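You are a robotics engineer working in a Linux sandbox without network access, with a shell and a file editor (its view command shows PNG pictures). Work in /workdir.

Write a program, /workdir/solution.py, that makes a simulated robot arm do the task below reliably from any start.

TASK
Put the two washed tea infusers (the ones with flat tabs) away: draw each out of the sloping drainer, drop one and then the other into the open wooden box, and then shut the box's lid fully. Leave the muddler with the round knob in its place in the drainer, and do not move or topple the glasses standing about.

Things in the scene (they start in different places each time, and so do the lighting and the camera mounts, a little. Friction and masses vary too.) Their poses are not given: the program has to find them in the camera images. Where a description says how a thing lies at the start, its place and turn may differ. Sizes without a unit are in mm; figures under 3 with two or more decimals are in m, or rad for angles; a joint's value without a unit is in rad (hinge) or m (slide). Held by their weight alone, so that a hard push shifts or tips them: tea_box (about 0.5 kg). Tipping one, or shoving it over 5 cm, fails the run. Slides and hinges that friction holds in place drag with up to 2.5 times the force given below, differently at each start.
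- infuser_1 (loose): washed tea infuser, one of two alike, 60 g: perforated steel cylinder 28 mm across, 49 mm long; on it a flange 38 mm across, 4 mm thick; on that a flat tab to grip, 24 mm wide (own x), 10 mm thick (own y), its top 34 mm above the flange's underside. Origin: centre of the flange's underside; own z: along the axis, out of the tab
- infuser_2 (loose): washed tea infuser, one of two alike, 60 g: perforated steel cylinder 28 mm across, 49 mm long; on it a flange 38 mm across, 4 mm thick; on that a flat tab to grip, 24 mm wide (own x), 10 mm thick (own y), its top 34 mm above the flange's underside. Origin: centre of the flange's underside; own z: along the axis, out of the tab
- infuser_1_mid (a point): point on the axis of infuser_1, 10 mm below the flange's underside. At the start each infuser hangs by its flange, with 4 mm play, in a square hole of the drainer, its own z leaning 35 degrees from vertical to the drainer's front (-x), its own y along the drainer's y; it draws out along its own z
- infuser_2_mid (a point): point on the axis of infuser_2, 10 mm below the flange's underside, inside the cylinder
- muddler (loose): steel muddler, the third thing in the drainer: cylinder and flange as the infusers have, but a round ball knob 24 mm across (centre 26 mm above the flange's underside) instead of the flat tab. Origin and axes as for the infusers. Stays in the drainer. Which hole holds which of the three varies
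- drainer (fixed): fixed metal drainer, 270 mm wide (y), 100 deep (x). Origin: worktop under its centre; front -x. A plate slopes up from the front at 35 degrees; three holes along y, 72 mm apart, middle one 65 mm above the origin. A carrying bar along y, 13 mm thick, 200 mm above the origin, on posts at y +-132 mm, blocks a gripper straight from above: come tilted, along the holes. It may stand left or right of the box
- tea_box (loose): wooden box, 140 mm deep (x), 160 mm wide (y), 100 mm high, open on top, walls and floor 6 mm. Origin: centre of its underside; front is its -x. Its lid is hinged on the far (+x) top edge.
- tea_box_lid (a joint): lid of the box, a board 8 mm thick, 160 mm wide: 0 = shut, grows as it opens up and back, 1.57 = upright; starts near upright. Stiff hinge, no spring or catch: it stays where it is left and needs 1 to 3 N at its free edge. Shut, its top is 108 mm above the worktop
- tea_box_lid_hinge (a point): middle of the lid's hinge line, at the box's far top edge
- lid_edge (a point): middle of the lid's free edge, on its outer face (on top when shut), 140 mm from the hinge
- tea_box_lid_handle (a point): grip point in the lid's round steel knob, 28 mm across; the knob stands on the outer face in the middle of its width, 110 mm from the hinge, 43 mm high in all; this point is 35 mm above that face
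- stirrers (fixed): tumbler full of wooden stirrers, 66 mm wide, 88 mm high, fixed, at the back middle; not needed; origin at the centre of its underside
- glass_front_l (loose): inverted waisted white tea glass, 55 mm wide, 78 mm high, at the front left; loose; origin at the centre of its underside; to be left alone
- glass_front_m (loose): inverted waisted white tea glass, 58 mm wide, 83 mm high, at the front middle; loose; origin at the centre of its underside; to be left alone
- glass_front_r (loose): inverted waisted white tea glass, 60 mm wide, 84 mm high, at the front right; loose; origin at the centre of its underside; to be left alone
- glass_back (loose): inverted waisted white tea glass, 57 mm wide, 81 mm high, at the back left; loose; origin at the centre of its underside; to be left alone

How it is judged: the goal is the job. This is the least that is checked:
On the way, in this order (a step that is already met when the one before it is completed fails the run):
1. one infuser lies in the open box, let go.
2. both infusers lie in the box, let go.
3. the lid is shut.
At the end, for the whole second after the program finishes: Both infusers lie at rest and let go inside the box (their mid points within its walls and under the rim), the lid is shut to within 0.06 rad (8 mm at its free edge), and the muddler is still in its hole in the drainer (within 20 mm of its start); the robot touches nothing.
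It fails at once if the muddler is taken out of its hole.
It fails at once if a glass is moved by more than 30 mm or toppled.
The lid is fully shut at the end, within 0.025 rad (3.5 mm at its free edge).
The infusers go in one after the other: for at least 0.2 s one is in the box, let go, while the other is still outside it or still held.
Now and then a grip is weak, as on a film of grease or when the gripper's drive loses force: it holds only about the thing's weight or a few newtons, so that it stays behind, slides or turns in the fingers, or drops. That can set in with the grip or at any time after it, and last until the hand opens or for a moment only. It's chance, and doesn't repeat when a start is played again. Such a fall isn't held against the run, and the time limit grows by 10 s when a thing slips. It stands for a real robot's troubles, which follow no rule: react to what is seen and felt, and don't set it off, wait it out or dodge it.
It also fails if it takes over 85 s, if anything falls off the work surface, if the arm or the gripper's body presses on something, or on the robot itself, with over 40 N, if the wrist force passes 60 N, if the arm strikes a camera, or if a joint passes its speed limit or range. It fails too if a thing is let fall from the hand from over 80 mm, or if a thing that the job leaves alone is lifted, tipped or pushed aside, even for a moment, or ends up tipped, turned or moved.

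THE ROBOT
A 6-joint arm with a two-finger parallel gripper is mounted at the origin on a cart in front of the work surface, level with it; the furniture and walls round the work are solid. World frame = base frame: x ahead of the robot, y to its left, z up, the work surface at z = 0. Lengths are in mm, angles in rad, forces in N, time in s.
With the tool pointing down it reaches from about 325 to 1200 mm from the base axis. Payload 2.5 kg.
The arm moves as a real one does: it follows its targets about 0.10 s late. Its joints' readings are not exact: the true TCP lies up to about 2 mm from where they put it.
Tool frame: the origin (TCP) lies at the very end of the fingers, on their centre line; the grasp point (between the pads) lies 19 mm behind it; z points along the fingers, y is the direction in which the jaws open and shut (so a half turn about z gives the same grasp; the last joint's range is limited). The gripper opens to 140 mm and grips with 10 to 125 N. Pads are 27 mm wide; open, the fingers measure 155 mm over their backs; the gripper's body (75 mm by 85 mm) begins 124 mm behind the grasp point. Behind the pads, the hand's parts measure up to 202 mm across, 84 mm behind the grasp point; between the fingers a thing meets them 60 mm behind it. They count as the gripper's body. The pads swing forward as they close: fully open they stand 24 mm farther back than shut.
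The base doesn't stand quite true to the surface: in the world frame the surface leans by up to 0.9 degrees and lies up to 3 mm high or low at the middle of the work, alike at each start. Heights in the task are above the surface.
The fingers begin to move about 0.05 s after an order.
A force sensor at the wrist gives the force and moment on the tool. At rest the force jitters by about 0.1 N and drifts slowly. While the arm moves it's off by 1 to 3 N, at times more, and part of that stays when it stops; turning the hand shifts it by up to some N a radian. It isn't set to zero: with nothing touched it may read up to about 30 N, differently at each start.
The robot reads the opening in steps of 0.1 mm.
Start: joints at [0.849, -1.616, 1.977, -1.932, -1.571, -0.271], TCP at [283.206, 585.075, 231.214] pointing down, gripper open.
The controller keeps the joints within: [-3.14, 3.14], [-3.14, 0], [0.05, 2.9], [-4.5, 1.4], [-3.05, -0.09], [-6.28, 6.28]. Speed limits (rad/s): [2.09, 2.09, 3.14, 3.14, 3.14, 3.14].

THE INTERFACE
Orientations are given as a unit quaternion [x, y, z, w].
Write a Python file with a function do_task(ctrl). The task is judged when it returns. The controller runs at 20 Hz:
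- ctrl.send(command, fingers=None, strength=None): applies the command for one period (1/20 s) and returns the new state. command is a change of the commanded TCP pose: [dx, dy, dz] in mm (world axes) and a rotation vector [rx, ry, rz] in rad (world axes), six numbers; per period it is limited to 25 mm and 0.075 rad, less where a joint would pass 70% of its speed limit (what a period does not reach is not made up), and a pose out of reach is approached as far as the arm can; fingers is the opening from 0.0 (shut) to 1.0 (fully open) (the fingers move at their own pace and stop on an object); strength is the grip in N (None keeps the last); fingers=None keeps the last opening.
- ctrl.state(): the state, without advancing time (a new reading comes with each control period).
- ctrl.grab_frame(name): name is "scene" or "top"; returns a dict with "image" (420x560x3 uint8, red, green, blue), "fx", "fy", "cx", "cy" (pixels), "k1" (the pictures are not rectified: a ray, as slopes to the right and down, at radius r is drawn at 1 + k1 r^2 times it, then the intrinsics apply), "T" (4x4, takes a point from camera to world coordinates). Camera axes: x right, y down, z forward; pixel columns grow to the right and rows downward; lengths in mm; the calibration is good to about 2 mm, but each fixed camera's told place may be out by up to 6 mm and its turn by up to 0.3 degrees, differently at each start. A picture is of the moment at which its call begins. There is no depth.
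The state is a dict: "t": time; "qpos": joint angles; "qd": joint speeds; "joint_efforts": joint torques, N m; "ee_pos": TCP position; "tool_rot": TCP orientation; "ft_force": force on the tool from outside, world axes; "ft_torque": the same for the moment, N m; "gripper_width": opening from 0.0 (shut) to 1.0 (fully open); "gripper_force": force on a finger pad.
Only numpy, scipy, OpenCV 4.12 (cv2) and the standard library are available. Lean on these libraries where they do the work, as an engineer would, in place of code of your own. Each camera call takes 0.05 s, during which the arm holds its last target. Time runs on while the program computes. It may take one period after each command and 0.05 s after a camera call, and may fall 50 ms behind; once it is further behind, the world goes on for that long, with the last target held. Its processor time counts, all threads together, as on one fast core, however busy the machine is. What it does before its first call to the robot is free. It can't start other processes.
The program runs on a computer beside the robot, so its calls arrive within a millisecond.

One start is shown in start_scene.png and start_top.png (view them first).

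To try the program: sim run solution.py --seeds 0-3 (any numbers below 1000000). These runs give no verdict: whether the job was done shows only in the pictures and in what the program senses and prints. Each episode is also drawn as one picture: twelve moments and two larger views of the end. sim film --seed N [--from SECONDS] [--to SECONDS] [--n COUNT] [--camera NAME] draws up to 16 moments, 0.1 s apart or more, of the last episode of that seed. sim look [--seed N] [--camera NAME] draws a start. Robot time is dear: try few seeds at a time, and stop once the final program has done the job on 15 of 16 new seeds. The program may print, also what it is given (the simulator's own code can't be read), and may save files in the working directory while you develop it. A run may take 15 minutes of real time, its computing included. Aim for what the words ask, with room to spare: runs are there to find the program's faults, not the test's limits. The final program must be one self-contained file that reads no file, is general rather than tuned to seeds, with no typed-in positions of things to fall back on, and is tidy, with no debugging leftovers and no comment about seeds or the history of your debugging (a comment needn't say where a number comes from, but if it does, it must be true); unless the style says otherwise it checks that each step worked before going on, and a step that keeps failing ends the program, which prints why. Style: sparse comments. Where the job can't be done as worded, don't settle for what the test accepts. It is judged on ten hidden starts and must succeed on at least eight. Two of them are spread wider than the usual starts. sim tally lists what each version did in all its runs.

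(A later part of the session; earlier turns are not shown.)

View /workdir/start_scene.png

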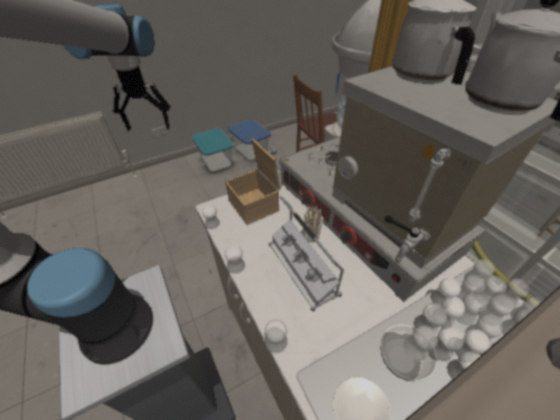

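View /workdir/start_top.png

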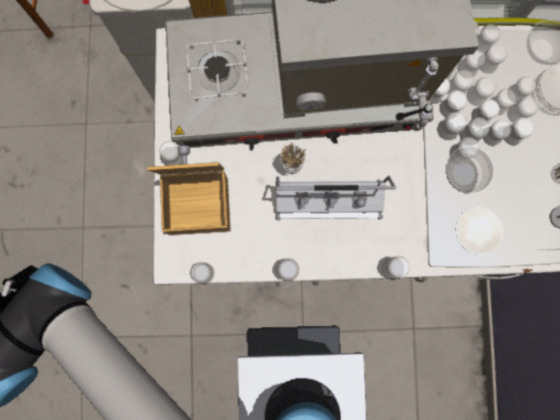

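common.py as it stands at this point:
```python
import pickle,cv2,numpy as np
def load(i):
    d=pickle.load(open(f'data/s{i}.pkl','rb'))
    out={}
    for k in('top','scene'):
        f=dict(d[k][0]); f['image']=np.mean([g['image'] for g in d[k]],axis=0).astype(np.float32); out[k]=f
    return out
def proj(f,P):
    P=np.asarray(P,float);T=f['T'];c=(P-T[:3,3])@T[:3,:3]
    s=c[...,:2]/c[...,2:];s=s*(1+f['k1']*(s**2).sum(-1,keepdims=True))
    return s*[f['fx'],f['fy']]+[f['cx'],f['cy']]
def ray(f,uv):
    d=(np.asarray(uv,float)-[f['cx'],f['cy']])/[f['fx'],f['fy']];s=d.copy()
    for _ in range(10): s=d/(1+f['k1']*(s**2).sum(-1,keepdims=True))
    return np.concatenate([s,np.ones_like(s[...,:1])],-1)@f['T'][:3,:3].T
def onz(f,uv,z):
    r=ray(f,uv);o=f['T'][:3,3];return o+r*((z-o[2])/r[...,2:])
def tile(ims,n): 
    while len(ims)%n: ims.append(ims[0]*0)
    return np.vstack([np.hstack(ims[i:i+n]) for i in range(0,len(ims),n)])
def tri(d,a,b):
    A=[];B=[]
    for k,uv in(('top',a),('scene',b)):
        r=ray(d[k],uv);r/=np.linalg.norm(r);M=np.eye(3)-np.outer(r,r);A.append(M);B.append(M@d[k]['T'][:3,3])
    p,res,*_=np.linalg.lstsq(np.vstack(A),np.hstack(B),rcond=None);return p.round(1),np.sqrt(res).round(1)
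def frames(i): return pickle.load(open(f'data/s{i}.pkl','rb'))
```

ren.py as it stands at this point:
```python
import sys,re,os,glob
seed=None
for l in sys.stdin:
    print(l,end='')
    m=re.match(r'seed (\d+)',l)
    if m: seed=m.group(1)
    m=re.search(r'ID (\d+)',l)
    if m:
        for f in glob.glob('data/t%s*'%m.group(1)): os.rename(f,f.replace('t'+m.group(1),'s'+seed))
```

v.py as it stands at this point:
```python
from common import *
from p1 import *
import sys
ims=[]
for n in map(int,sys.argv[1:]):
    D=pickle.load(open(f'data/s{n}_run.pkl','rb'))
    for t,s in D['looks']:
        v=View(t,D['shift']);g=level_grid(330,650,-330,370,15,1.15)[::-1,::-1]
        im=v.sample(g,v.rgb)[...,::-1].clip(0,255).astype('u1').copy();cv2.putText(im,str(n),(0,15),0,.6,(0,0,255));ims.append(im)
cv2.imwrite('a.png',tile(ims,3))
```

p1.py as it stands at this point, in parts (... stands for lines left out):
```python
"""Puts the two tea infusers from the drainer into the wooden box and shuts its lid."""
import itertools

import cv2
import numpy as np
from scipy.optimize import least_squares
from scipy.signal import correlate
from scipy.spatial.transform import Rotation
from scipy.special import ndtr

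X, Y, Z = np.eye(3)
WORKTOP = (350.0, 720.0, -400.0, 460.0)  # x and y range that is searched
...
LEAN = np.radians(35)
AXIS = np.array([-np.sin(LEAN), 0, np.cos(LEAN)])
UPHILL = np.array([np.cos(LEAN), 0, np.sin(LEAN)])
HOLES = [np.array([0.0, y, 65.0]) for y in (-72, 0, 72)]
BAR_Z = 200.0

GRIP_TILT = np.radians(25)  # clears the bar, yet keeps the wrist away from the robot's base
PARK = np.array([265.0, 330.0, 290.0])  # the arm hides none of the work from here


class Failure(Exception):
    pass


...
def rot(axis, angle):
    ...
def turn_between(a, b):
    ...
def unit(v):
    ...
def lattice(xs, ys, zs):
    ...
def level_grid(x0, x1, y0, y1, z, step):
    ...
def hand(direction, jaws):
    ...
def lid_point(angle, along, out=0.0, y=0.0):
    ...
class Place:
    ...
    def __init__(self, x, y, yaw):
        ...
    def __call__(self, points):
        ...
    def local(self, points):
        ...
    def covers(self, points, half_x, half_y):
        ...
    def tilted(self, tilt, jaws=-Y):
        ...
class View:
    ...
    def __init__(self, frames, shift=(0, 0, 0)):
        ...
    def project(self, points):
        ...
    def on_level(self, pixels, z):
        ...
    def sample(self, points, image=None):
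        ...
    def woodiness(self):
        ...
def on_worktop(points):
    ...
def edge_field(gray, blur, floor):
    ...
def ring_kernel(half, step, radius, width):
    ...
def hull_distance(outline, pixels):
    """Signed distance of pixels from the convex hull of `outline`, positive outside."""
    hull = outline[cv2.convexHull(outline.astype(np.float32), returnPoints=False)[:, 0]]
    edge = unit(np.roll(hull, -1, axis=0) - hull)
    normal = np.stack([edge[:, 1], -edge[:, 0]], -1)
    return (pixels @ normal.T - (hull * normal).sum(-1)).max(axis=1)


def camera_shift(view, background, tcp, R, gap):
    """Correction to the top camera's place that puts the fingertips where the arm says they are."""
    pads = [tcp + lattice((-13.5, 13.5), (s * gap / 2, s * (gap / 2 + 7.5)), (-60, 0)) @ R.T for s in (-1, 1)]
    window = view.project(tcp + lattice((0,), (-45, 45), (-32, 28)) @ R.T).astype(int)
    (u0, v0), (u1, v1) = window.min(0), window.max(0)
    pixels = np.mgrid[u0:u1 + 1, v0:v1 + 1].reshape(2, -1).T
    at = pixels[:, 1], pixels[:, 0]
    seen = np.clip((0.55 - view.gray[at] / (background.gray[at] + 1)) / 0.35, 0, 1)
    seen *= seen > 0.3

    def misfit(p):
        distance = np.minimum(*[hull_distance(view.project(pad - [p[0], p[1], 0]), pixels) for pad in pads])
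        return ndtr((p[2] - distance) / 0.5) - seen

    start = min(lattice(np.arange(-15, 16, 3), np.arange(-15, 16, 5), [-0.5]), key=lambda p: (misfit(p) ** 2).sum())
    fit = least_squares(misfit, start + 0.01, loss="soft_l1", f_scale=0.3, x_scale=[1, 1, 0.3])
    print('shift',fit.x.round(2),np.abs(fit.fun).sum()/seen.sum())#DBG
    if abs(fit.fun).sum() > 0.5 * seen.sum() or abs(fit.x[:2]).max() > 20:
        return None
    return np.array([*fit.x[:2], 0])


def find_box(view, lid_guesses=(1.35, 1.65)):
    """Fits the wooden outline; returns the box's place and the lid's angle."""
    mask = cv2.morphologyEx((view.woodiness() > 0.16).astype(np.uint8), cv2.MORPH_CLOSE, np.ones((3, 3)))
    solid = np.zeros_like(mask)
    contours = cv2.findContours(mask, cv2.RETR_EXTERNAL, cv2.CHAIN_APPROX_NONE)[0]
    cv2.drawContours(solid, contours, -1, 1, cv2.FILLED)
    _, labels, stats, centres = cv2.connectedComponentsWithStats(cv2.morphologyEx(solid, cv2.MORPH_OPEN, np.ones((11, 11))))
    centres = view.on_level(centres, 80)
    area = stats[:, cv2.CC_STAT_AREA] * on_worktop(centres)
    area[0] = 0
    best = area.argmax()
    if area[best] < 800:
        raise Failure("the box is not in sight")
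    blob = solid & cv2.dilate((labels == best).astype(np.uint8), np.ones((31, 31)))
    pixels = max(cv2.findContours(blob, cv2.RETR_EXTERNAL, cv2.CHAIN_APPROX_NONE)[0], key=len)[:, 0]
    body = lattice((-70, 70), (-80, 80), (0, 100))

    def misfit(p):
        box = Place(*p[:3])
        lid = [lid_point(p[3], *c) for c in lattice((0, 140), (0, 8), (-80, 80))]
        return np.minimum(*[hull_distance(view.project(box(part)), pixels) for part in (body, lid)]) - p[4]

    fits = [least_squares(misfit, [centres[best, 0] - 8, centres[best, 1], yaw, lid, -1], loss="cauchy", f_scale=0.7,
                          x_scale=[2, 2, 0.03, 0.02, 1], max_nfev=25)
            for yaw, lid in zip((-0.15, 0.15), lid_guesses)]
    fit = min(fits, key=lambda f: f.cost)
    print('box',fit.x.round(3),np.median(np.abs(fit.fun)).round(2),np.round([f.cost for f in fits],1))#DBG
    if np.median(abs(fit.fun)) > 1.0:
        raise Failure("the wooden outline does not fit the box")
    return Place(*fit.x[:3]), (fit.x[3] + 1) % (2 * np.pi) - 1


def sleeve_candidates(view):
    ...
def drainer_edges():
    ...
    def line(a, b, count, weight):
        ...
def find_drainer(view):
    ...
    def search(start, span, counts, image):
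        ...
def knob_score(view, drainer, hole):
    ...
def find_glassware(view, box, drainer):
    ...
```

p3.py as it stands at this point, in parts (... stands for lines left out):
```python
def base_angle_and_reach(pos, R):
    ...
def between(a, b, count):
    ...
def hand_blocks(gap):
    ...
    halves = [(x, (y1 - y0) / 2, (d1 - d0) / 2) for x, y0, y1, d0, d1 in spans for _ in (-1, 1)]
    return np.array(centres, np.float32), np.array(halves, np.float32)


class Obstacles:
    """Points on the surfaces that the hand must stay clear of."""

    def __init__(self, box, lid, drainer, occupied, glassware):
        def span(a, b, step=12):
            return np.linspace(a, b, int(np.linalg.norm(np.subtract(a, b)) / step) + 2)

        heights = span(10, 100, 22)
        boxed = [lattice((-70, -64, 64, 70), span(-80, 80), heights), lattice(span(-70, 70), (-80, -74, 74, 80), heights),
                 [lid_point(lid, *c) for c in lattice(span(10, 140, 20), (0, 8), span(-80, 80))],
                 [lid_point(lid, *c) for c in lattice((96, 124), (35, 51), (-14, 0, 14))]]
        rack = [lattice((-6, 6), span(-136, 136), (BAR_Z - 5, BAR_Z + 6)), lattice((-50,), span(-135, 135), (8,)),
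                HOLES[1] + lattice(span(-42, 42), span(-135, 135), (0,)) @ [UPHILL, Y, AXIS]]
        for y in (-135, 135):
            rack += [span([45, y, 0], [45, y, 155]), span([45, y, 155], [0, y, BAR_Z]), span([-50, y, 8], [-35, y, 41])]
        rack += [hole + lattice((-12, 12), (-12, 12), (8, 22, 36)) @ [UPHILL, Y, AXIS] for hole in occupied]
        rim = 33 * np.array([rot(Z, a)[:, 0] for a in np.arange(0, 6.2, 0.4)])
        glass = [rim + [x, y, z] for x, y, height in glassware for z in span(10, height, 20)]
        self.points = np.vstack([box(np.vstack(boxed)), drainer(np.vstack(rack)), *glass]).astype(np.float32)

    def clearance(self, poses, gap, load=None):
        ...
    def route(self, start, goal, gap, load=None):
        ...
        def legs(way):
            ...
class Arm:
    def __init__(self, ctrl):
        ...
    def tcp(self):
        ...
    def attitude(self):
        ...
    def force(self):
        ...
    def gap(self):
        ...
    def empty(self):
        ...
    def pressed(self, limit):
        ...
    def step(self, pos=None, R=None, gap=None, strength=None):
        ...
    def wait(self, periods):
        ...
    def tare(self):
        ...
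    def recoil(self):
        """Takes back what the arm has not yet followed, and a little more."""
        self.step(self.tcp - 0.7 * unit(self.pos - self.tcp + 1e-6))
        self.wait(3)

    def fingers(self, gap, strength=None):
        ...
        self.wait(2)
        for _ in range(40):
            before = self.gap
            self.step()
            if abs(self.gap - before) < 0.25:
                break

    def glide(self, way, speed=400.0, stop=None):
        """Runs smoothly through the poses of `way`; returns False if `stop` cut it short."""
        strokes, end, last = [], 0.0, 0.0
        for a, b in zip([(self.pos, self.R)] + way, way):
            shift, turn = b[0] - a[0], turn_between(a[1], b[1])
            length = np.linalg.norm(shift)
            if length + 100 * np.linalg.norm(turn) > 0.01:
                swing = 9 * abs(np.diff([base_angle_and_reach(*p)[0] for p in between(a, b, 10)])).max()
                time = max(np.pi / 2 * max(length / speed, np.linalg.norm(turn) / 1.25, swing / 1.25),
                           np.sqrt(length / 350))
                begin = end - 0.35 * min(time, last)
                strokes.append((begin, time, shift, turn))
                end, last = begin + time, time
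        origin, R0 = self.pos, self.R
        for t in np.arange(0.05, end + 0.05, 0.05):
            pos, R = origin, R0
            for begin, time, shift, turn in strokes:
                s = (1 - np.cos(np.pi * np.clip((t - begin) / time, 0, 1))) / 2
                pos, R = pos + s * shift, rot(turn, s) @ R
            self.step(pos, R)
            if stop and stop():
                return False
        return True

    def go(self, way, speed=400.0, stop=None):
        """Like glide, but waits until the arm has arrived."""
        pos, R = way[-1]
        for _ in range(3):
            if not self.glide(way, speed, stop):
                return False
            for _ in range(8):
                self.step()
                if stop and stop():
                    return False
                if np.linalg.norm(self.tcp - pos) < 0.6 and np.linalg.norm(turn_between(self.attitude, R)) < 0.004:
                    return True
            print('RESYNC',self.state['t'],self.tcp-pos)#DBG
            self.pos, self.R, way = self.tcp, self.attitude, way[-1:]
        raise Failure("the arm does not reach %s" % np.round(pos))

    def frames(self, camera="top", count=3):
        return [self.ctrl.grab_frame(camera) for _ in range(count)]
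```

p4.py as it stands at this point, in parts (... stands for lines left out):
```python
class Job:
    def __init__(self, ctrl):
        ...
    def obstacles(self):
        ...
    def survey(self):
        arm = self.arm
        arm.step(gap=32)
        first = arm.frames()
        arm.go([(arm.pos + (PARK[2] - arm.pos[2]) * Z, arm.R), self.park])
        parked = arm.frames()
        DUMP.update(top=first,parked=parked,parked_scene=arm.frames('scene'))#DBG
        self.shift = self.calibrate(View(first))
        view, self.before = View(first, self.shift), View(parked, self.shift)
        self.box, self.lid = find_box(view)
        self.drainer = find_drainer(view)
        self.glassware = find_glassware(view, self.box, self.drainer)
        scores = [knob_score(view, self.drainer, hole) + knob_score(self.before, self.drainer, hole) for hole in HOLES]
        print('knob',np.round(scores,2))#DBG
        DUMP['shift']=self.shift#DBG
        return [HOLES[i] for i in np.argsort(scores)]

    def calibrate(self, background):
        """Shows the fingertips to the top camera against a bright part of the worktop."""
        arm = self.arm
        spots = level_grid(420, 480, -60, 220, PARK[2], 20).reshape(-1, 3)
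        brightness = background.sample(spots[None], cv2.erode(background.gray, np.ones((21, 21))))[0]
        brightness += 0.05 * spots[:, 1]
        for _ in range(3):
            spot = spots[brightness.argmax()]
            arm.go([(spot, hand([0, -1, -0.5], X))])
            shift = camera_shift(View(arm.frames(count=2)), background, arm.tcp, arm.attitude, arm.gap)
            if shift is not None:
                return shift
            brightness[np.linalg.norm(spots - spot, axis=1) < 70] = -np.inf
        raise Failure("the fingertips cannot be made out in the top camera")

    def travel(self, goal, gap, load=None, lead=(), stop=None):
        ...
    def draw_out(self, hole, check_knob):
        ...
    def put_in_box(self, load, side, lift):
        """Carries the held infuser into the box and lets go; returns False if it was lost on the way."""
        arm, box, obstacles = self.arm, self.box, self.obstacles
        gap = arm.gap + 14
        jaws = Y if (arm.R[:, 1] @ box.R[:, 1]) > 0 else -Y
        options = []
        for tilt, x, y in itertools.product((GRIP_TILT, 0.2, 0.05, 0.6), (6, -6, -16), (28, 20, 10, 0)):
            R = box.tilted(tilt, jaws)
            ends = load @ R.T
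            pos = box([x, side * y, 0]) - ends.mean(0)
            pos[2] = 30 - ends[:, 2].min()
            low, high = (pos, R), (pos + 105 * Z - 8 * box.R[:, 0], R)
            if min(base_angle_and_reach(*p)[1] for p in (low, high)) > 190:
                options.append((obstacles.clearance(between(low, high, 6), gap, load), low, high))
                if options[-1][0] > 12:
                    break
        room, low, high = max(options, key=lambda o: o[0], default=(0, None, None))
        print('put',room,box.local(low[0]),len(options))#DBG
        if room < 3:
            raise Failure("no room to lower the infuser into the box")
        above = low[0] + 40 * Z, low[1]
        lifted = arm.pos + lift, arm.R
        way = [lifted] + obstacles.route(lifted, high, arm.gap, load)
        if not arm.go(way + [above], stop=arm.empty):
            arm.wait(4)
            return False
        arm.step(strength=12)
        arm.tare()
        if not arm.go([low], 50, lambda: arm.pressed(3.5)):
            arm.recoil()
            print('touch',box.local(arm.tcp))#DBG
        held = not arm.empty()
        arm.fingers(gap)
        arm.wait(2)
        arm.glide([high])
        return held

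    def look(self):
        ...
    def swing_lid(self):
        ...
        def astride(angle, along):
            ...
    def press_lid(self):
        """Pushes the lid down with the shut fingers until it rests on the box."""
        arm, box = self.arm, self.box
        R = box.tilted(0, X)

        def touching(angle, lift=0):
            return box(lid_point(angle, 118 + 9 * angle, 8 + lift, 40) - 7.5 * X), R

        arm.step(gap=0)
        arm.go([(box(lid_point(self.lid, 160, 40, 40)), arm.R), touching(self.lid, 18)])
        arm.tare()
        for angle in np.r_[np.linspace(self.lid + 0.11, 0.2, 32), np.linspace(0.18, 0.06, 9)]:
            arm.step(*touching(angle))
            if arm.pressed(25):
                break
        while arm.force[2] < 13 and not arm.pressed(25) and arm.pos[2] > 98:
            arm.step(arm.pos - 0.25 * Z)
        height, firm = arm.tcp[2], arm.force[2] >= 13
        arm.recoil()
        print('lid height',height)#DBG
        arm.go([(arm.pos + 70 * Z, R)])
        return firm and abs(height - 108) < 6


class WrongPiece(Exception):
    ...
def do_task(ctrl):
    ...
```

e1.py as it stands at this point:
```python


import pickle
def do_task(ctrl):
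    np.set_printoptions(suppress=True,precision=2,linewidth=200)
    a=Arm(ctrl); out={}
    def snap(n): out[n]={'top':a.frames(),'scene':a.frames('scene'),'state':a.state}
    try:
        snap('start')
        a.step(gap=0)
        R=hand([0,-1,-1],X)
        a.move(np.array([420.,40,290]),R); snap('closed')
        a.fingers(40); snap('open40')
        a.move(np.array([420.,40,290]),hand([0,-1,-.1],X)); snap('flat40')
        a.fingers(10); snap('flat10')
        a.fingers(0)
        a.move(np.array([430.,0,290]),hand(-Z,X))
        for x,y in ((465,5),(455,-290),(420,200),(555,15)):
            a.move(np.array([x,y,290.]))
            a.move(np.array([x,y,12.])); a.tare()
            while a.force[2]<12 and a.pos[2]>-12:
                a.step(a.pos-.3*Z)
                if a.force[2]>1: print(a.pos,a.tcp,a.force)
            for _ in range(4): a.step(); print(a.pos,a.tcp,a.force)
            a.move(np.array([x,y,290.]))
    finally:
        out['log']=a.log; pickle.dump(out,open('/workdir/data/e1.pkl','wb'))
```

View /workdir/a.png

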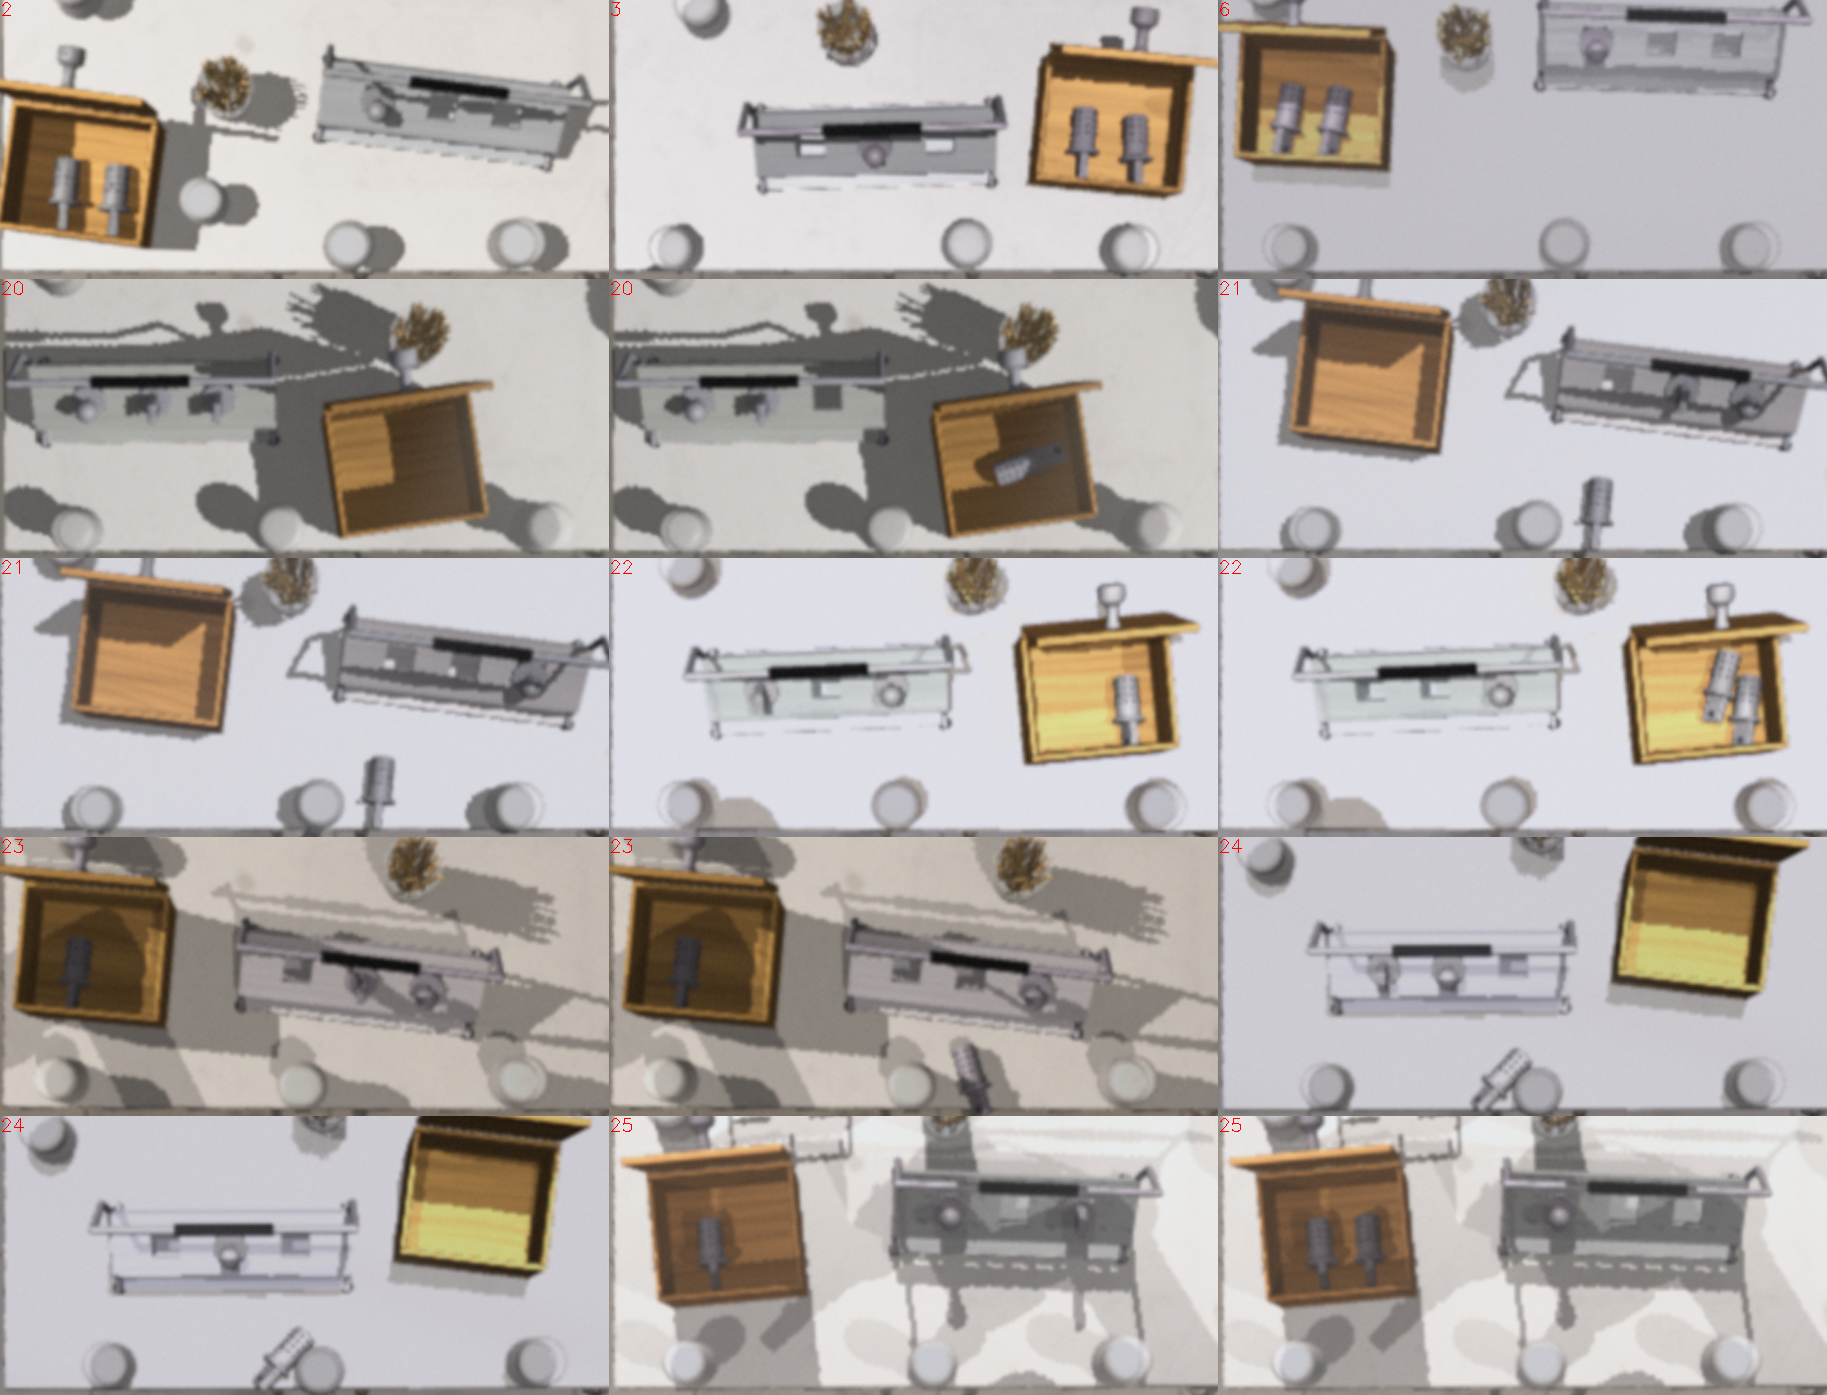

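```bash
cd /workdir; cat > p2.py <<'E'


def still_in_hole(view, before, drainer, hole):
    patch = drainer(hole + 4 * AXIS + level_grid(-26, 14, -20, 20, 0, 1.5) @ [UPHILL, Y, AXIS])
    now, then = (cv2.Laplacian(cv2.GaussianBlur(v.sample(patch), (0, 0), 1.5), -1).ravel() for v in (view, before))
    print('hole',np.corrcoef(now, then)[0, 1].round(2),end=' ')#DBG
    return np.corrcoef(now, then)[0, 1] > 0.7


def steel_in_box(view, box):
    """Area, in square mm, that is seen inside the box and is not wood."""
    inside = view.sample(box(level_grid(-64, 64, -74, 74, 25, 2.0)), view.woodiness())
    return 4 * np.sum(inside < 0.45 * np.percentile(inside, 75))


def find_stray(view, before, box, drainer):
    """An infuser lying on the worktop, as the place of its flange with x towards its tab, or None."""
    grid = level_grid(WORKTOP[0] - 70, *WORKTOP[1:], 17, 2.0)
    now, then = view.sample(grid), before.sample(grid)
    changed = np.clip((abs(np.log((now.clip(0) + 10) / (then.clip(0) + 10))) - 0.04) / 0.08, 0, 1)
    changed = cv2.morphologyEx(changed, cv2.MORPH_CLOSE, np.ones((3, 3)))
    changed[box.covers(grid, 74, 84) | drainer.covers(grid, 36, 130)] = 0
    _, labels, stats, _ = cv2.connectedComponentsWithStats((changed > 0.5).astype(np.uint8))
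    near = (stats[:, cv2.CC_STAT_AREA] > 150)[labels] & (labels > 0) & on_worktop(grid)
    if not near.any():
        return None
    left, top, width, height = cv2.boundingRect(near.astype(np.uint8))
    crop = np.s_[max(top - 35, 0):top + height + 35, max(left - 35, 0):left + width + 35]
    grid, changed = grid[crop], changed[crop]
    field = edge_field(now[crop], 0.5, 0.04) * cv2.dilate(changed, np.ones((3, 3)))
    layers = [a.astype(np.float32) for a in (field.real, field.imag, changed)]
    cells = level_grid(-56, 56, -56, 56, 0, 2.0)
    best = (-np.inf,)
    for heading in np.radians(np.arange(0, 360, 6)):
        u, v, _ = Place(0, 0, heading).local(cells).transpose(2, 0, 1)

        def patch(u0, u1, v0, v1, soft=1.5):
            w = ndtr((u - u0) / soft) * ndtr((u1 - u) / soft) * ndtr((abs(v) - v0) / soft) * ndtr((v1 - abs(v)) / soft)
            return w / w.sum()

        lengthwise = patch(-47, -4, 12, 15) + 0.5 * patch(10, 32, 4, 13) - 0.3 * patch(-47, -8, 19, 23)
        crosswise = 0.5 * patch(-50, -48, -9, 12) + 0.5 * patch(-2, 6, 9, 19) + 0.2 * patch(33, 35, -9, 6)
        edges = (lengthwise - crosswise) * np.exp(-2j * heading)
        body = patch(-48, 4, -9, 13) + 0.5 * patch(4, 32, -9, 5)
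        score = sum(cv2.filter2D(a, -1, k.astype(np.float32), borderType=cv2.BORDER_CONSTANT)
                    for a, k in zip(layers, (edges.real, edges.imag, body)))
        at = np.unravel_index(score.argmax(), score.shape)
        best = max(best, (score[at], *grid[at][:2], heading))
    print('stray',np.round(best,2),end=' ')#DBG
    return Place(*best[1:]) if best[0] > 1.8 else None
E
cat > v2.py <<'E'
from common import *
exec(open('p1.py').read()+open('p2.py').read())
import sys,io,contextlib,time
ims=[]
for n in sys.argv[1:]:
    D=pickle.load(open(f'data/s{n}_run.pkl','rb'));b0=View(D['parked'],D['shift'])
    with contextlib.redirect_stdout(io.StringIO()): dr=find_drainer(View(D['top'],D['shift']))
    for t,s in D.get('looks',[]):
        v=View(t,D['shift'])
        with contextlib.redirect_stdout(io.StringIO()): box,a=find_box(v)
        print(n,end=' ');[still_in_hole(v,b0,dr,h) for h in HOLES];t0=time.process_time();p=find_stray(v,b0,box,dr);print('steel',steel_in_box(v,box),steel_in_box(b0,box),'%.2f s'%(time.process_time()-t0))
        if p:
            g=level_grid(-80,80,-80,80,17,.5)[::-1,::-1]+p.origin
            im=v.sample(g,v.rgb)[...,::-1].clip(0,255).astype('u1').copy();cv2.putText(im,str(n),(0,15),0,.6,(0,0,255))
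            o=np.array([[-49,14],[0,14],[0,19],[4,19],[4,5],[34,5]]);o=np.vstack([o,o[::-1]*[1,-1]]);o=np.c_[o,0*o[:,0]]@p.R.T
            cv2.polylines(im,[(160-2*o[:,1::-1]).round().astype('i4')],True,(0,0,255));ims.append(im)
cv2.imwrite('a.png',tile(ims,5))
E
python3 v2.py 2 3 6 20 21 22 23 24 25
```

View /workdir/a.png

```text
2 hole 0.2 hole 0.1 hole 1.0 steel 3832 0 0.08 s
3 hole 0.4 hole 1.0 hole -0.0 steel 3596 0 0.07 s
6 hole 0.12 hole 0.13 hole 1.0 steel 4092 0 0.08 s
20 hole 1.0 hole 0.9 hole 1.0 steel 248 236 0.07 s
20 hole 0.18 hole 0.9 hole 1.0 steel 2912 240 0.07 s
21 hole 1.0 hole 1.0 hole 0.25 stray [  2.7  372.   -66.     3.04] steel 124 120 1.66 s
21 hole 1.0 hole 0.45 hole 0.25 stray [  2.7  372.   -64.     3.04] steel 52 80 1.48 s
22 hole 1.0 hole 0.43 hole 1.0 stray [   1.28  576.   -266.      4.82] steel 1916 0 1.44 s
22 hole 1.0 hole 0.43 hole 0.13 stray [   1.27  576.   -266.      4.82] steel 4308 0 1.43 s
23 hole 1.0 hole 0.94 hole 0.37 steel 2016 0 0.05 s
23 hole 0.97 hole 0.33 hole 0.37 stray [  2.21 362.   -52.     3.46] steel 2028 0 1.52 s
24 hole 0.41 hole 1.0 hole 1.0 stray [  2.2  364.    50.     2.41] steel 0 0 1.51 s
24 hole 0.41 hole 1.0 hole 0.31 stray [  2.21 364.    50.     2.41] steel 0 0 1.87 s
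25 hole 0.99 hole -0.01 hole 0.99 stray [   1.21  452.   -100.      3.14] steel 1920 0 1.93 s
25 hole -0.05 hole -0.1 hole 0.99 stray [   1.21  452.   -100.      3.14] steel 3728 0 2.13 s
```

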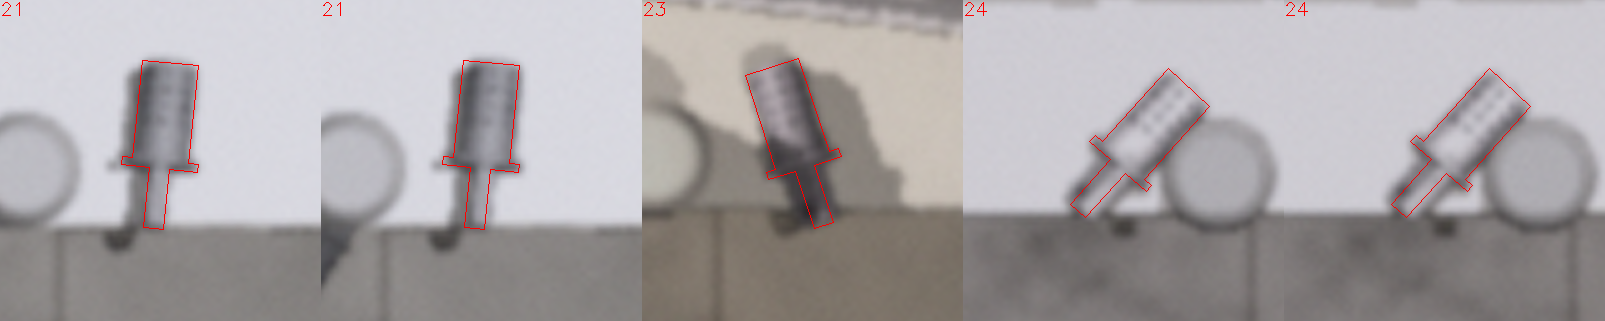

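```bash
cd /workdir; python3 - <<'E'
s=open('p1.py').read()
a=s.index('def camera_shift');b=s.index('def find_box')
s=s[:a]+'''def camera_shift(view, tcp, R, gap):
    """Correction to the top camera's place that puts the black fingertips where the arm says they are."""
    pads = [tcp + lattice((-13.5, 13.5), (s * gap / 2, s * (gap / 2 + 7.5)), (-60, 0)) @ R.T for s in (-1, 1)]
    window = view.project(tcp + lattice((0,), (-45, 45), (-32, 28)) @ R.T).astype(int)
    (u0, v0), (u1, v1) = window.min(0), window.max(0)
    pixels = np.mgrid[u0:u1 + 1, v0:v1 + 1].reshape(2, -1).T
    behind = cv2.morphologyEx(view.gray, cv2.MORPH_CLOSE, np.ones((11, 11)))
    dark = np.clip((0.85 - view.gray / (behind + 1)) / 0.7, 0, 1)[pixels[:, 1], pixels[:, 0]]

    def distance(p):
        return np.minimum(*[hull_distance(view.project(pad - [p[0], p[1], 0]), pixels) for pad in pads])

    def misfit(p):
        return ndtr((p[2] - distance(p)) / 0.7) - dark

    start = min(lattice(np.arange(-15, 16, 3), np.arange(-15, 16, 5), [-0.5]), key=lambda p: (misfit(p) ** 2).sum())
    shift = least_squares(misfit, start + 0.01, loss="soft_l1", f_scale=0.3, x_scale=[1, 1, 0.3]).x
    away = distance(shift)
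    inside, outside = dark[away < -1].mean(), dark[(away > 1.5) & (away < 4)].mean()
    print('shift',shift.round(2),inside.round(2),outside.round(2))#DBG
    return shift * [1, 1, 0] if inside - outside > 0.55 and abs(shift).max() < 20 else None


'''+s[b:]
s=s.replace("def find_box(view, lid_guesses=(1.35, 1.65)):","def find_box(view):").replace("zip((-0.15, 0.15), lid_guesses)","((-0.15, 1.35), (0.15, 1.5), (0.0, 1.65))")
open('p1.py','w').write(s)
s=open('p2.py').read()
s=s.replace('''"""An infuser lying on the worktop, as the place of its flange with x towards its tab, or None."""''','''"""Best match for an infuser newly lying on the worktop: score, and its flange's place with x to the tab."""''')
s=s.replace("        return None\n","        return 0, None\n").replace("return Place(*best[1:]) if best[0] > 1.8 else None","return best[0], Place(*best[1:])")
open('p2.py','w').write(s)
s=open('p3.py').read()
s=s.replace("drainer, occupied, glassware):","drainer, glassware):").replace("for hole in occupied]","for hole in HOLES]")
s=s.replace('''        """Runs smoothly through the poses of `way`; returns False if `stop` cut it short."""''','''        """Runs smoothly through the poses of `way`, at one `speed` or one per leg; False if `stop` cut it short."""''')
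s=s.replace("for a, b in zip([(self.pos, self.R)] + way, way):","for a, b, pace in zip([(self.pos, self.R)] + way, way, np.broadcast_to(speed, len(way))):").replace("length / speed,","length / pace,")
s=s.replace("def glide(self, way, speed=400.0,","def glide(self, way, speed=FAST,").replace("def go(self, way, speed=400.0,","def go(self, way, speed=FAST,")
s=s.replace("self.pos, self.R, way = self.tcp, self.attitude, way[-1:]","self.pos, self.R, way, speed = self.tcp, self.attitude, way[-1:], np.min(speed)")
s=s.replace('''        """Takes back what the arm has not yet followed, and a little more."""
''','''        """Takes back what the arm has not yet followed, and a little more."""
''')
s=s.replace('''    def frames(self, camera="top", count=3):
        return [self.ctrl.grab_frame(camera) for _ in range(count)]''','''    def frames(self):
        return [self.ctrl.grab_frame("top") for _ in range(3)]''')
open('p3.py','w').write(s)
s=open('p1.py').read()
s=s.replace("PARK = np.array","FAST = 400.0\nPARK = np.array")
open('p1.py','w').write(s)
E
cat > p4.py <<'E'


# ---------------------------------------------------------------- task

@dataclass
class Grasp:
    ends: np.ndarray  # the infuser's two ends, in the world
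    pos: np.ndarray
    R: np.ndarray
    gap: float
    out: np.ndarray  # straight way out, and in
    clear: np.ndarray  # further rise before the carry
    speed: float  # over the last stretch of the way in
    widest: float = np.inf  # anything thicker between the pads is the muddler


class Job:
    def __init__(self, ctrl):
        self.arm = Arm(ctrl)
        self.park = PARK, hand(-Z, [1, -1, 0])

    def run(self):
        self.survey()
        away_from_drainer = -np.sign(self.box.local(self.drainer.origin)[1])
        self.put_away(0, away_from_drainer)
        self.put_away(1, -away_from_drainer)
        if self.view is None:
            self.look()
        if self.steel_seen() < 2200:
            raise Failure("two infusers are not to be seen in the box")
        self.shut_lid()

    def survey(self):
        arm = self.arm
        arm.step(gap=32)
        first = arm.frames()
        arm.go([(np.r_[arm.pos[:2], PARK[2]], arm.R), self.park])
        parked = arm.frames()
        DUMP.update(top=first,parked=parked)#DBG
        self.shift = self.calibrate(View(parked))
        DUMP['shift']=self.shift#DBG
        view, self.before, self.view = View(first, self.shift), View(parked, self.shift), None
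        self.box, self.lid = find_box(view)
        self.drainer = find_drainer(view)
        self.glassware = find_glassware(view, self.box, self.drainer)
        self.obstacles = Obstacles(self.box, self.lid, self.drainer, self.glassware)
        self.holes = sorted(HOLES, key=lambda h: sum(knob_score(v, self.drainer, h) for v in (view, self.before)))
        print('knob',np.round([knob_score(view, self.drainer, h)+knob_score(self.before, self.drainer, h) for h in HOLES],2))#DBG
        self.steel_offset, self.steel = steel_in_box(self.before, self.box), 0

    def calibrate(self, view):
        """Shows the fingertips to the top camera against a bright part of the worktop."""
        arm = self.arm
        spots = level_grid(420, 480, -60, 220, PARK[2], 20).reshape(-1, 3)
        merit = view.sample(spots[None], cv2.erode(view.gray, np.ones((21, 21))))[0] + 0.05 * spots[:, 1]
        for _ in range(3):
            spot = spots[merit.argmax()]
            arm.go([(spot, hand([0, -1, -0.5], X))])
            cal=arm.frames(); DUMP['cal']=(cal,arm.tcp,arm.attitude,arm.gap)#DBG
            shift = camera_shift(View(arm.frames()), arm.tcp, arm.attitude, arm.gap)
            if shift is not None:
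                return shift
            merit[np.linalg.norm(spots - spot, axis=1) < 70] = -np.inf
        raise Failure("the fingertips cannot be made out in the top camera")

    def travel(self, goal, gap):
        self.arm.step(gap=gap)
        self.arm.go(self.obstacles.route((self.arm.pos, self.arm.R), goal, gap))

    def look(self):
        self.travel(self.park, 32)
        self.arm.wait(2)
        self.view = View(self.arm.frames(), self.shift)
        DUMP.setdefault('looks',[]).append((self.arm.frames(),None))#DBG
        self.box, self.lid = find_box(self.view)
        self.obstacles = Obstacles(self.box, self.lid, self.drainer, self.glassware)

    def steel_seen(self):
        print('steel',steel_in_box(self.view, self.box) - self.steel_offset)#DBG
        return steel_in_box(self.view, self.box) - self.steel_offset

    def put_away(self, index, side):
        grasp = self.grasp_in_hole(self.holes[index], first=True)
        for _ in range(5):
            self.view = None
            outcome = self.transfer(grasp, side)
            print("infuser %d: %s" % (index + 1, outcome))
            print('t',self.arm.state['t'])#DBG
            if outcome == "put in the box":
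                self.steel += 2000
                return
            if outcome == "it is the muddler":
                self.holes[index], self.holes[2] = self.holes[2], self.holes[index]
                grasp = self.grasp_in_hole(self.holes[index], first=True)
                continue
            grasp = self.search(self.holes[index])
            if grasp is None:
                return
        raise Failure("infuser %d cannot be got into the box" % (index + 1))

    def search(self, hole):
        """Looks for a lost infuser; returns a grasp for it, or None if it fell into the box."""
        for _ in range(2):
            self.look()
            if still_in_hole(self.view, self.before, self.drainer, hole):
                break
            steel = self.steel_seen()
            boxed = steel > self.steel + 600
            score, stray = find_stray(self.view, self.before, self.box, self.drainer)
            if score > (1.8 if boxed else 1.4):
                return self.grasp_on_worktop(stray)
            if boxed:
                self.steel = steel
                return None
        return self.grasp_in_hole(hole, first=False)

    def grasp_in_hole(self, hole, first):
        axis, flange = self.drainer.R @ AXIS, self.drainer(hole - 0.5 * UPHILL)
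        return Grasp(flange + np.outer((-49, 34), axis), flange + 13 * axis, self.drainer.tilted(GRIP_TILT), 34,
                     60 * axis, self.drainer.R @ [-20, 0, 62], 90 if first else 20, 18 if first else np.inf)

    def grasp_on_worktop(self, stray):
        """The grip across a lying infuser that leaves the most room to the things around it."""
        ends = stray([[-49, 0, 14], [34, 0, 22]])
        jaws = stray.R @ Y * np.sign(stray.R[:, 1] @ [1, -1, 0])
        others = [g for g in self.glassware if np.linalg.norm(g[:2] - ends.mean(0)[:2]) > 28]
        self.obstacles = Obstacles(self.box, self.lid, self.drainer, others)
        options = []
        for (along, gap, cost), tilt in itertools.product(((-24, 46, 0), (-38, 44, 2), (22, 40, 5), (-24, 38, 4)),
                                                          (0, 0.25, -0.25, 0.5, -0.5)):
            R = hand(stray.R @ [np.sin(tilt), 0, -np.cos(tilt)], jaws)
            pos = stray([along, 0, 8 + 13.5 * abs(np.sin(tilt))])
            out = -70 * R[:, 2]
            clear = (150 - pos[2] - out[2]) * Z
            poses = between((pos, R), (pos + out, R), 6) + between((pos + out, R), (pos + out + clear, R), 5)
            if min(base_angle_and_reach(*p)[1] for p in poses) > 190:
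                room = self.obstacles.clearance(poses, gap)
                if room > 1:
                    options.append((min(room, 12) - cost - 4 * abs(tilt), Grasp(ends, pos, R, gap, out, clear, 22)))
                    print('opt',along,gap,tilt,round(room,1),end='; ')#DBG
        if not options:
            raise Failure("the dropped infuser lies where the hand cannot get at it")
        return max(options, key=lambda o: o[0])[1]

    def plan_release(self, load, gap, jaws, side):
        """Poses just above the box's floor and above its rim that leave room for hand and infuser."""
        box, options = self.box, []
        jaws = Y * np.sign(jaws @ box.R[:, 1] + 0.3 * -1)
        for y, height, tilt, x in itertools.product((28, 18, 0), (30, 52), (GRIP_TILT, 0.2, 0.0, 0.6), (6, -8)):
            R = box.tilted(tilt, jaws)
            ends = load @ R.T
            pos = box([x, side * y, 0]) - ends.mean(0)
            pos[2] = height - ends[:, 2].min()
            low, high = (pos, R), (pos + box.R @ [-8, 0, 135 - height], R)
            if pos[2] > 20 and min(base_angle_and_reach(*p)[1] for p in (low, high)) > 190:
                options.append((self.obstacles.clearance(between(low, high, 6), gap, load), low, high))
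                if options[-1][0] > 11:
                    break
        room, low, high = max(options, key=lambda o: o[0], default=(0, None, None))
        print('put',room,box.local(low[0]),len(options))#DBG
        if room < 3:
            raise Failure("there is no room to lower the infuser into the box")
        return low, high

    def transfer(self, grasp, side):
        """Grips an infuser, carries it into the box and lets go; returns what came of it."""
        arm, R = self.arm, grasp.R
        load = (grasp.ends - grasp.pos) @ R
        outside, lifted = (grasp.pos + grasp.out, R), (grasp.pos + grasp.out + grasp.clear, R)
        release_gap = 24 if grasp.gap < 36 else 44
        low, high = self.plan_release(load, release_gap, R[:, 1], side)
        above = low[0] + 0.35 * (high[0] - low[0]), low[1]
        carry = [outside, lifted] + self.obstacles.route(lifted, high, release_gap - 10, load) + [above]

        def back_out(outcome):
            arm.fingers(grasp.gap)
            arm.go([outside, lifted], (120, FAST))
            return outcome

        def near():
            return np.linalg.norm(arm.tcp - grasp.pos) < np.linalg.norm(grasp.out) - 2

        self.travel(lifted if grasp.out[2] > 55 else outside, grasp.gap)
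        arm.go([outside])
        arm.tare()
        if not arm.go([(grasp.pos + 0.5 * grasp.out, R), (grasp.pos, R)], (120, grasp.speed), lambda: arm.pressed(5)):
            arm.recoil()
            if np.linalg.norm(arm.tcp - grasp.pos) > 7:
                return back_out("the way to it is blocked")
        arm.fingers(0, 10)
        print('gap',arm.gap,arm.force@R)#DBG
        if arm.gap > grasp.widest:
            return back_out("it is the muddler")
        if arm.empty():
            return back_out("the grip missed")
        arm.step(arm.pos + 0.4 * unit(grasp.out), strength=40)
        speeds = [100] + [FAST] * (len(carry) - 1)
        if not arm.go(carry, speeds, lambda: arm.empty() or (near() and arm.pressed(22))):
            if near():
                arm.recoil()
                return back_out("it stayed behind")
            arm.wait(4)
            return "it slipped out of the hand"

        arm.step(strength=12)
        arm.tare()
        if not arm.go([low], 45, lambda: arm.pressed(3.5)):
            arm.recoil()
            print('touch',self.box.local(arm.tcp))#DBG
        held = not arm.empty()
        arm.fingers(max(release_gap, arm.gap + 8))
        arm.wait(3)
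        arm.go([high])
        return "put in the box" if held else "it slipped out of the hand"

    def shut_lid(self):
        for _ in range(4):
            if self.lid < HALF_OPEN + 0.1:
                break
            if not self.swing_lid():
                self.look()
        if self.lid >= HALF_OPEN + 0.1:
            raise Failure("the lid cannot be swung down")
        for _ in range(2):
            if self.press_lid():
                return
        raise Failure("the lid does not come to rest on the box")

    def swing_lid(self):
        """Pinches the lid beside its knob and swings it half down; returns False if the pinch missed.

        The hand leans towards the hinge meanwhile, so that the hinge's drag cannot tip or slide the box.
        """
        arm, box = self.arm, self.box

        def astride(angle, along):
            return box(lid_point(angle, along, 4, 38)), box.tilted(np.pi / 2 - angle, [np.sin(angle), 0, np.cos(angle)])

        along = 123.0
        self.travel(astride(self.lid, 172), 42)
        arm.tare()
        caught = arm.go([astride(self.lid, along)], 80, lambda: arm.pressed(5))
        if caught:
            arm.fingers(0, 10)
            caught = 3 < arm.gap < 14
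            print('lid gap',arm.gap,arm.force@box.R)#DBG
        else:
            arm.recoil()
        rate = 0.0
        for _ in range(100 if caught else 0):
            lean = -arm.force @ arm.R[:, 2]
            along = min(along - np.clip(0.035 * (12 - lean), -0.6, 0.45), 132)
            rate = min(rate + 0.003, 0.017) if lean > 5 else max(rate - 0.003, 0)
            self.lid -= rate
            arm.step(*astride(self.lid, along))
            if self.lid < HALF_OPEN or along < 106 or arm.pressed(35):
                break
        arm.wait(2)
        print('swung',self.lid,along)#DBG
        arm.fingers(30 if caught else 42)
        arm.go([astride(self.lid, 168)])
        self.obstacles = Obstacles(box, self.lid, self.drainer, self.glassware)
        return caught

    def press_lid(self):
        """Pushes the lid down with the shut fingers; returns whether it stopped firmly at the shut height."""
        arm, box = self.arm, self.box
        R = box.tilted(0, X)

        def touching(angle, lift=0):
            return box(lid_point(angle, 120 + 14 * max(angle - 0.5, 0), 8 + lift, 40) - 7.5 * X), R

        arm.step(gap=0)
        arm.go([(box(lid_point(self.lid, 160, 45, 40)), arm.R), touching(self.lid, 20)])
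        arm.tare()
        for angle in np.r_[np.arange(self.lid + 0.13, 0.2, -0.027), np.linspace(0.19, 0.065, 9)]:
            arm.step(*touching(angle))
            if arm.pressed(20):
                break
        while arm.force[2] < 13 and not arm.pressed(20) and arm.pos[2] > 98:
            arm.step(arm.pos - 0.25 * Z)
        height, firm = arm.tcp[2], arm.pressed(13)
        print('lid height',height,arm.force)#DBG
        arm.recoil()
        arm.go([(arm.pos + 70 * Z, R)])
        self.lid = 0.3
        return firm and abs(height - 108) < 6.5


def do_task(ctrl):
    try:
        Job(ctrl).run()
        print("both infusers are in the box and the lid is shut")
    except Failure as reason:
        print("stopped:", reason)
E
python3 - <<'E'
s=open('/workdir/p1.py').read()
s=s.replace("import itertools\n","import itertools\nfrom dataclasses import dataclass\n").replace("FAST = 400.0\n","HALF_OPEN = 0.95  # lid angle from which a push from above shuts it\nFAST = 400.0\n")
open('/workdir/p1.py','w').write(s)
s=open('/workdir/p4.py').read()
s=s.replace("np.sign(jaws @ box.R[:, 1] + 0.3 * -1)","(1 if jaws @ box.R[:, 1] > 0.95 else -1)").replace("        jaws = Y * (1 if jaws @ box.R[:, 1] > 0.95 else -1)\n","").replace("box.tilted(tilt, jaws)","box.tilted(tilt)").replace("load, gap, jaws, side","load, gap, side").replace("release_gap, R[:, 1], side","release_gap, side")
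open('/workdir/p4.py','w').write(s)
E
cat > mkdev.sh <<'E'
(cat p1.py p2.py p3.py p4.py dev.py; echo "PLAN=lambda r:$1") > t.py
E
python3 - <<'E'
from common import *
from p1 import *
o=pickle.load(open('data/e1.pkl','rb'))
for k in('open40','flat40'):
    s=o[k]['state'];camera_shift(View(o[k]['top']),s['ee_pos'],Rotation.from_quat(s['tool_rot']).as_matrix(),s['gripper_width']*140)
c,s=pickle.load(open('data/s9_run.pkl','rb'))['cal'];camera_shift(View(c),s['ee_pos'],Rotation.from_quat(s['tool_rot']).as_matrix(),s['gripper_width']*140)
E
sh mkdev.sh "[r.uniform(0.75,1.3)]"; sim run t.py --seeds 21,23,24,26 | python3 ren.py
```

```text
shift [-6.74 -4.23 -0.62] 0.92 0.01
shift [-7.41 -4.38 -0.54] 0.93 0.0
shift [-6.9  -3.54 -0.6 ] 0.94 0.0
seed 21: ran (47.17 s, 1.22 s of it while the program computed)
  peaks (forces smoothed over 0.04 s; joint_speed as a share of its limit): {'wrist_N': 15.01, 'joint_speed': 0.59}
  printed:
    plan [0.8253021479455345]
    shift [-4.49 -6.16 -0.76] 0.78 0.0
    box [530.78 187.35  -0.12   1.4   -1.03] 0.27 [15.1 15.1 17.6]
    dr [   0.48  518.54 -156.75   -0.15] [0.43 0.3  0.24]
    knob [2.03 1.15 0.84]
    put 21.999985 [-5.76 28.   80.79] 1
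    gap 9.379999999999999 [-0.77 -0.61 -2.61]
    INJECT 9.4 [492.98 -79.92 117.28]
    infuser 1: it slipped out of the hand
    t 9.95
    box [530.78 187.36  -0.12   1.4   -1.02] 0.28 [17.9 15.5 15.5]
    hole 0.26 steel -16
    stray [  2.65 370.   -56.     3.04] opt -38 44 0.25 8.2; put 11.999985 [33.81 28.   67.38] 1
    gap 27.159999999999993 [-0.74 -0.03 -1.5 ]
    infuser 1: put in the box
    t 24.1667
    put 21.999996 [ -5.76 -28.    80.79] 1
    gap 9.379999999999999 [-0.41 -0.09 -1.87]
    infuser 2: put in the box
    t 32.6667
    box [530.97 187.34  -0.12   1.4   -1.02] 0.28 [16. 16. 16.]
    steel 4220
    lid gap 7.419999999999999 [ 0.13 -0.41  0.26]
    swung 0.9478893987075485 121.82113421882595
    lid height 107.73543367482549 [-5.14  0.09 13.73]
    both infusers are in the box and the lid is shut
    ID 3403201
seed 23: ran (15.15 s, 1.55 s of it while the program computed)
  peaks (forces smoothed over 0.04 s; joint_speed as a share of its limit): {'wrist_N': 7.37, 'joint_speed': 0.45}
  printed:
    plan [1.272249202749622]
    shift [-1.19  1.98 -0.33] 0.98 0.06
    box [508.22 253.74  -0.09   1.44  -1.06] 0.27 [13.6 13.6 13.6]
    dr [  0.55 481.18 -43.44  -0.14] [0.49 0.26 0.22]
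    knob [1.68 1.05 0.63]
    put 22.000004 [-5.76 28.   80.79] 1
    tight route 19.519112 25
    gap 9.379999999999999 [-0.14 -0.14 -0.18]
    INJECT 10.7083 [432.63  39.78 181.93]
    infuser 1: it slipped out of the hand
    t 11.2583
    box [508.37 253.7   -0.09   1.44  -1.03] 0.27 [13.7 13.7 13.7]
    hole 0.36 steel 0
    stray [  2.09 346.    88.     2.41] stopped: the dropped infuser lies where the hand cannot get at it
    ID 3245882
seed 24: ran (51.37 s, 1.97 s of it while the program computed)
  peaks (forces smoothed over 0.04 s; joint_speed as a share of its limit): {'wrist_N': 16.51, 'joint_speed': 0.59}
  printed:
    plan [0.867586466440607]
    shift [ 4.66 -8.86 -0.72] 0.8 0.0
    box [ 543.62 -169.56   -0.12    1.49   -1.49] 0.26 [12.8 12.8 12.8]
    dr [  0.51 495.5  103.98   0.04] [0.47 0.25 0.19]
    knob [0.64 2.46 0.95]
    put 21.999989 [ -5.76 -28.    80.79] 1
    tight route 21.04737 25
    gap 9.52 [-2.67 -0.81 -8.74]
    INJECT 9.5917 [459.02  30.63 119.99]
    infuser 1: it slipped out of the hand
    t 10.1417
    box [ 543.64 -169.54   -0.12    1.49   -1.49] 0.26 [13.5 13.5 13.5]
    hole 0.4 steel 0
    stray [  1.96 366.    28.     4.82] opt -24 46 0.25 7.5; opt -24 46 0.5 9.1; opt -38 44 0 9.9; opt -38 44 0.25 14.7; opt -38 44 0.5 18.1; opt -24 38 0.25 5.1; opt -24 38 0.5 7.3; put 11.999989 [ 33.81 -28.    67.38] 1
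    gap 36.11999999999999 [-0.16 -0.32 -1.  ]
    infuser 1: put in the box
    t 25.1
    put 22.000004 [-5.76 28.   80.79] 1
    tight route 20.29131 20.763786
    gap 9.379999999999999 [-2.07  0.2  -6.54]
    touch [-5.95 27.79 91.17]
    infuser 2: put in the box
    t 34.9167
    box [ 543.61 -169.58   -0.12    1.5    -1.49] 0.26 [13.7 13.7 13.7]
    steel 4272
    lid gap 7.419999999999999 [ 0.03 -0.1  -0.28]
    swung 0.9402410360825926 120.56502477201512
    lid height 110.28479390793872 [-4.28  2.46 14.53]
    both infusers are in the box and the lid is shut
    ID 3396778
seed 26: ran (52.28 s, 1.32 s of it while the program computed)
  peaks (forces smoothed over 0.04 s; joint_speed as a share of its limit): {'wrist_N': 17.23, 'joint_speed': 0.65}
  printed:
    plan [0.7549507813943444]
    shift [ 5.44 -4.75 -0.56] 0.85 0.0
    box [560.92 182.63  -0.11   1.49  -1.27] 0.27 [13.9 13.9 13.9]
    dr [   0.58  508.66 -153.22    0.05] [0.51 0.45 0.19]
    knob [0.31 0.79 2.49]
    put 21.999985 [-5.76 28.   80.79] 1
    tight route 19.519108 25
    gap 9.379999999999999 [-0.8   0.13 -1.45]
    INJECT 9.6583 [ 477.31 -226.97  114.2 ]
    infuser 1: it slipped out of the hand
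    t 10.2583
    box [560.94 182.6   -0.11   1.49  -1.26] 0.27 [13.5 13.5 13.5]
    hole 0.14 steel 0
    stray [   2.64  400.   -210.      1.57] opt 22 40 0 21.0; opt 22 40 -0.25 19.9; opt 22 40 -0.5 19.1; put 11.280012 [35.99 28.   65.14] 7
    gap 18.339999999999996 [ 0.26  0.04 -0.75]
    infuser 1: put in the box
    t 27.6417
    put 22.0 [ -5.76 -28.    80.79] 1
    tight route 19.519123 21.37593
    gap 9.379999999999999 [-0.74 -0.09 -2.57]
    infuser 2: put in the box
    t 37.1167
    box [561.01 182.6   -0.11   1.49  -1.26] 0.27 [13.4 13.4 13.4]
    steel 3864
    lid gap 7.419999999999999 [-0.65  0.54  0.2 ]
    swung 0.9345475740831406 121.60649825388931
    lid height 107.62431344487244 [-5.41  0.51 16.1 ]
    both infusers are in the box and the lid is shut
    ID 3201605
seed 21 drawn, picture: /workdir/pics/film_29_21.png
seed 23 drawn, picture: /workdir/pics/film_29_23.png
seed 24 drawn, picture: /workdir/pics/film_29_24.png
seed 26 drawn, picture: /workdir/pics/film_29_26.png
4 run
```

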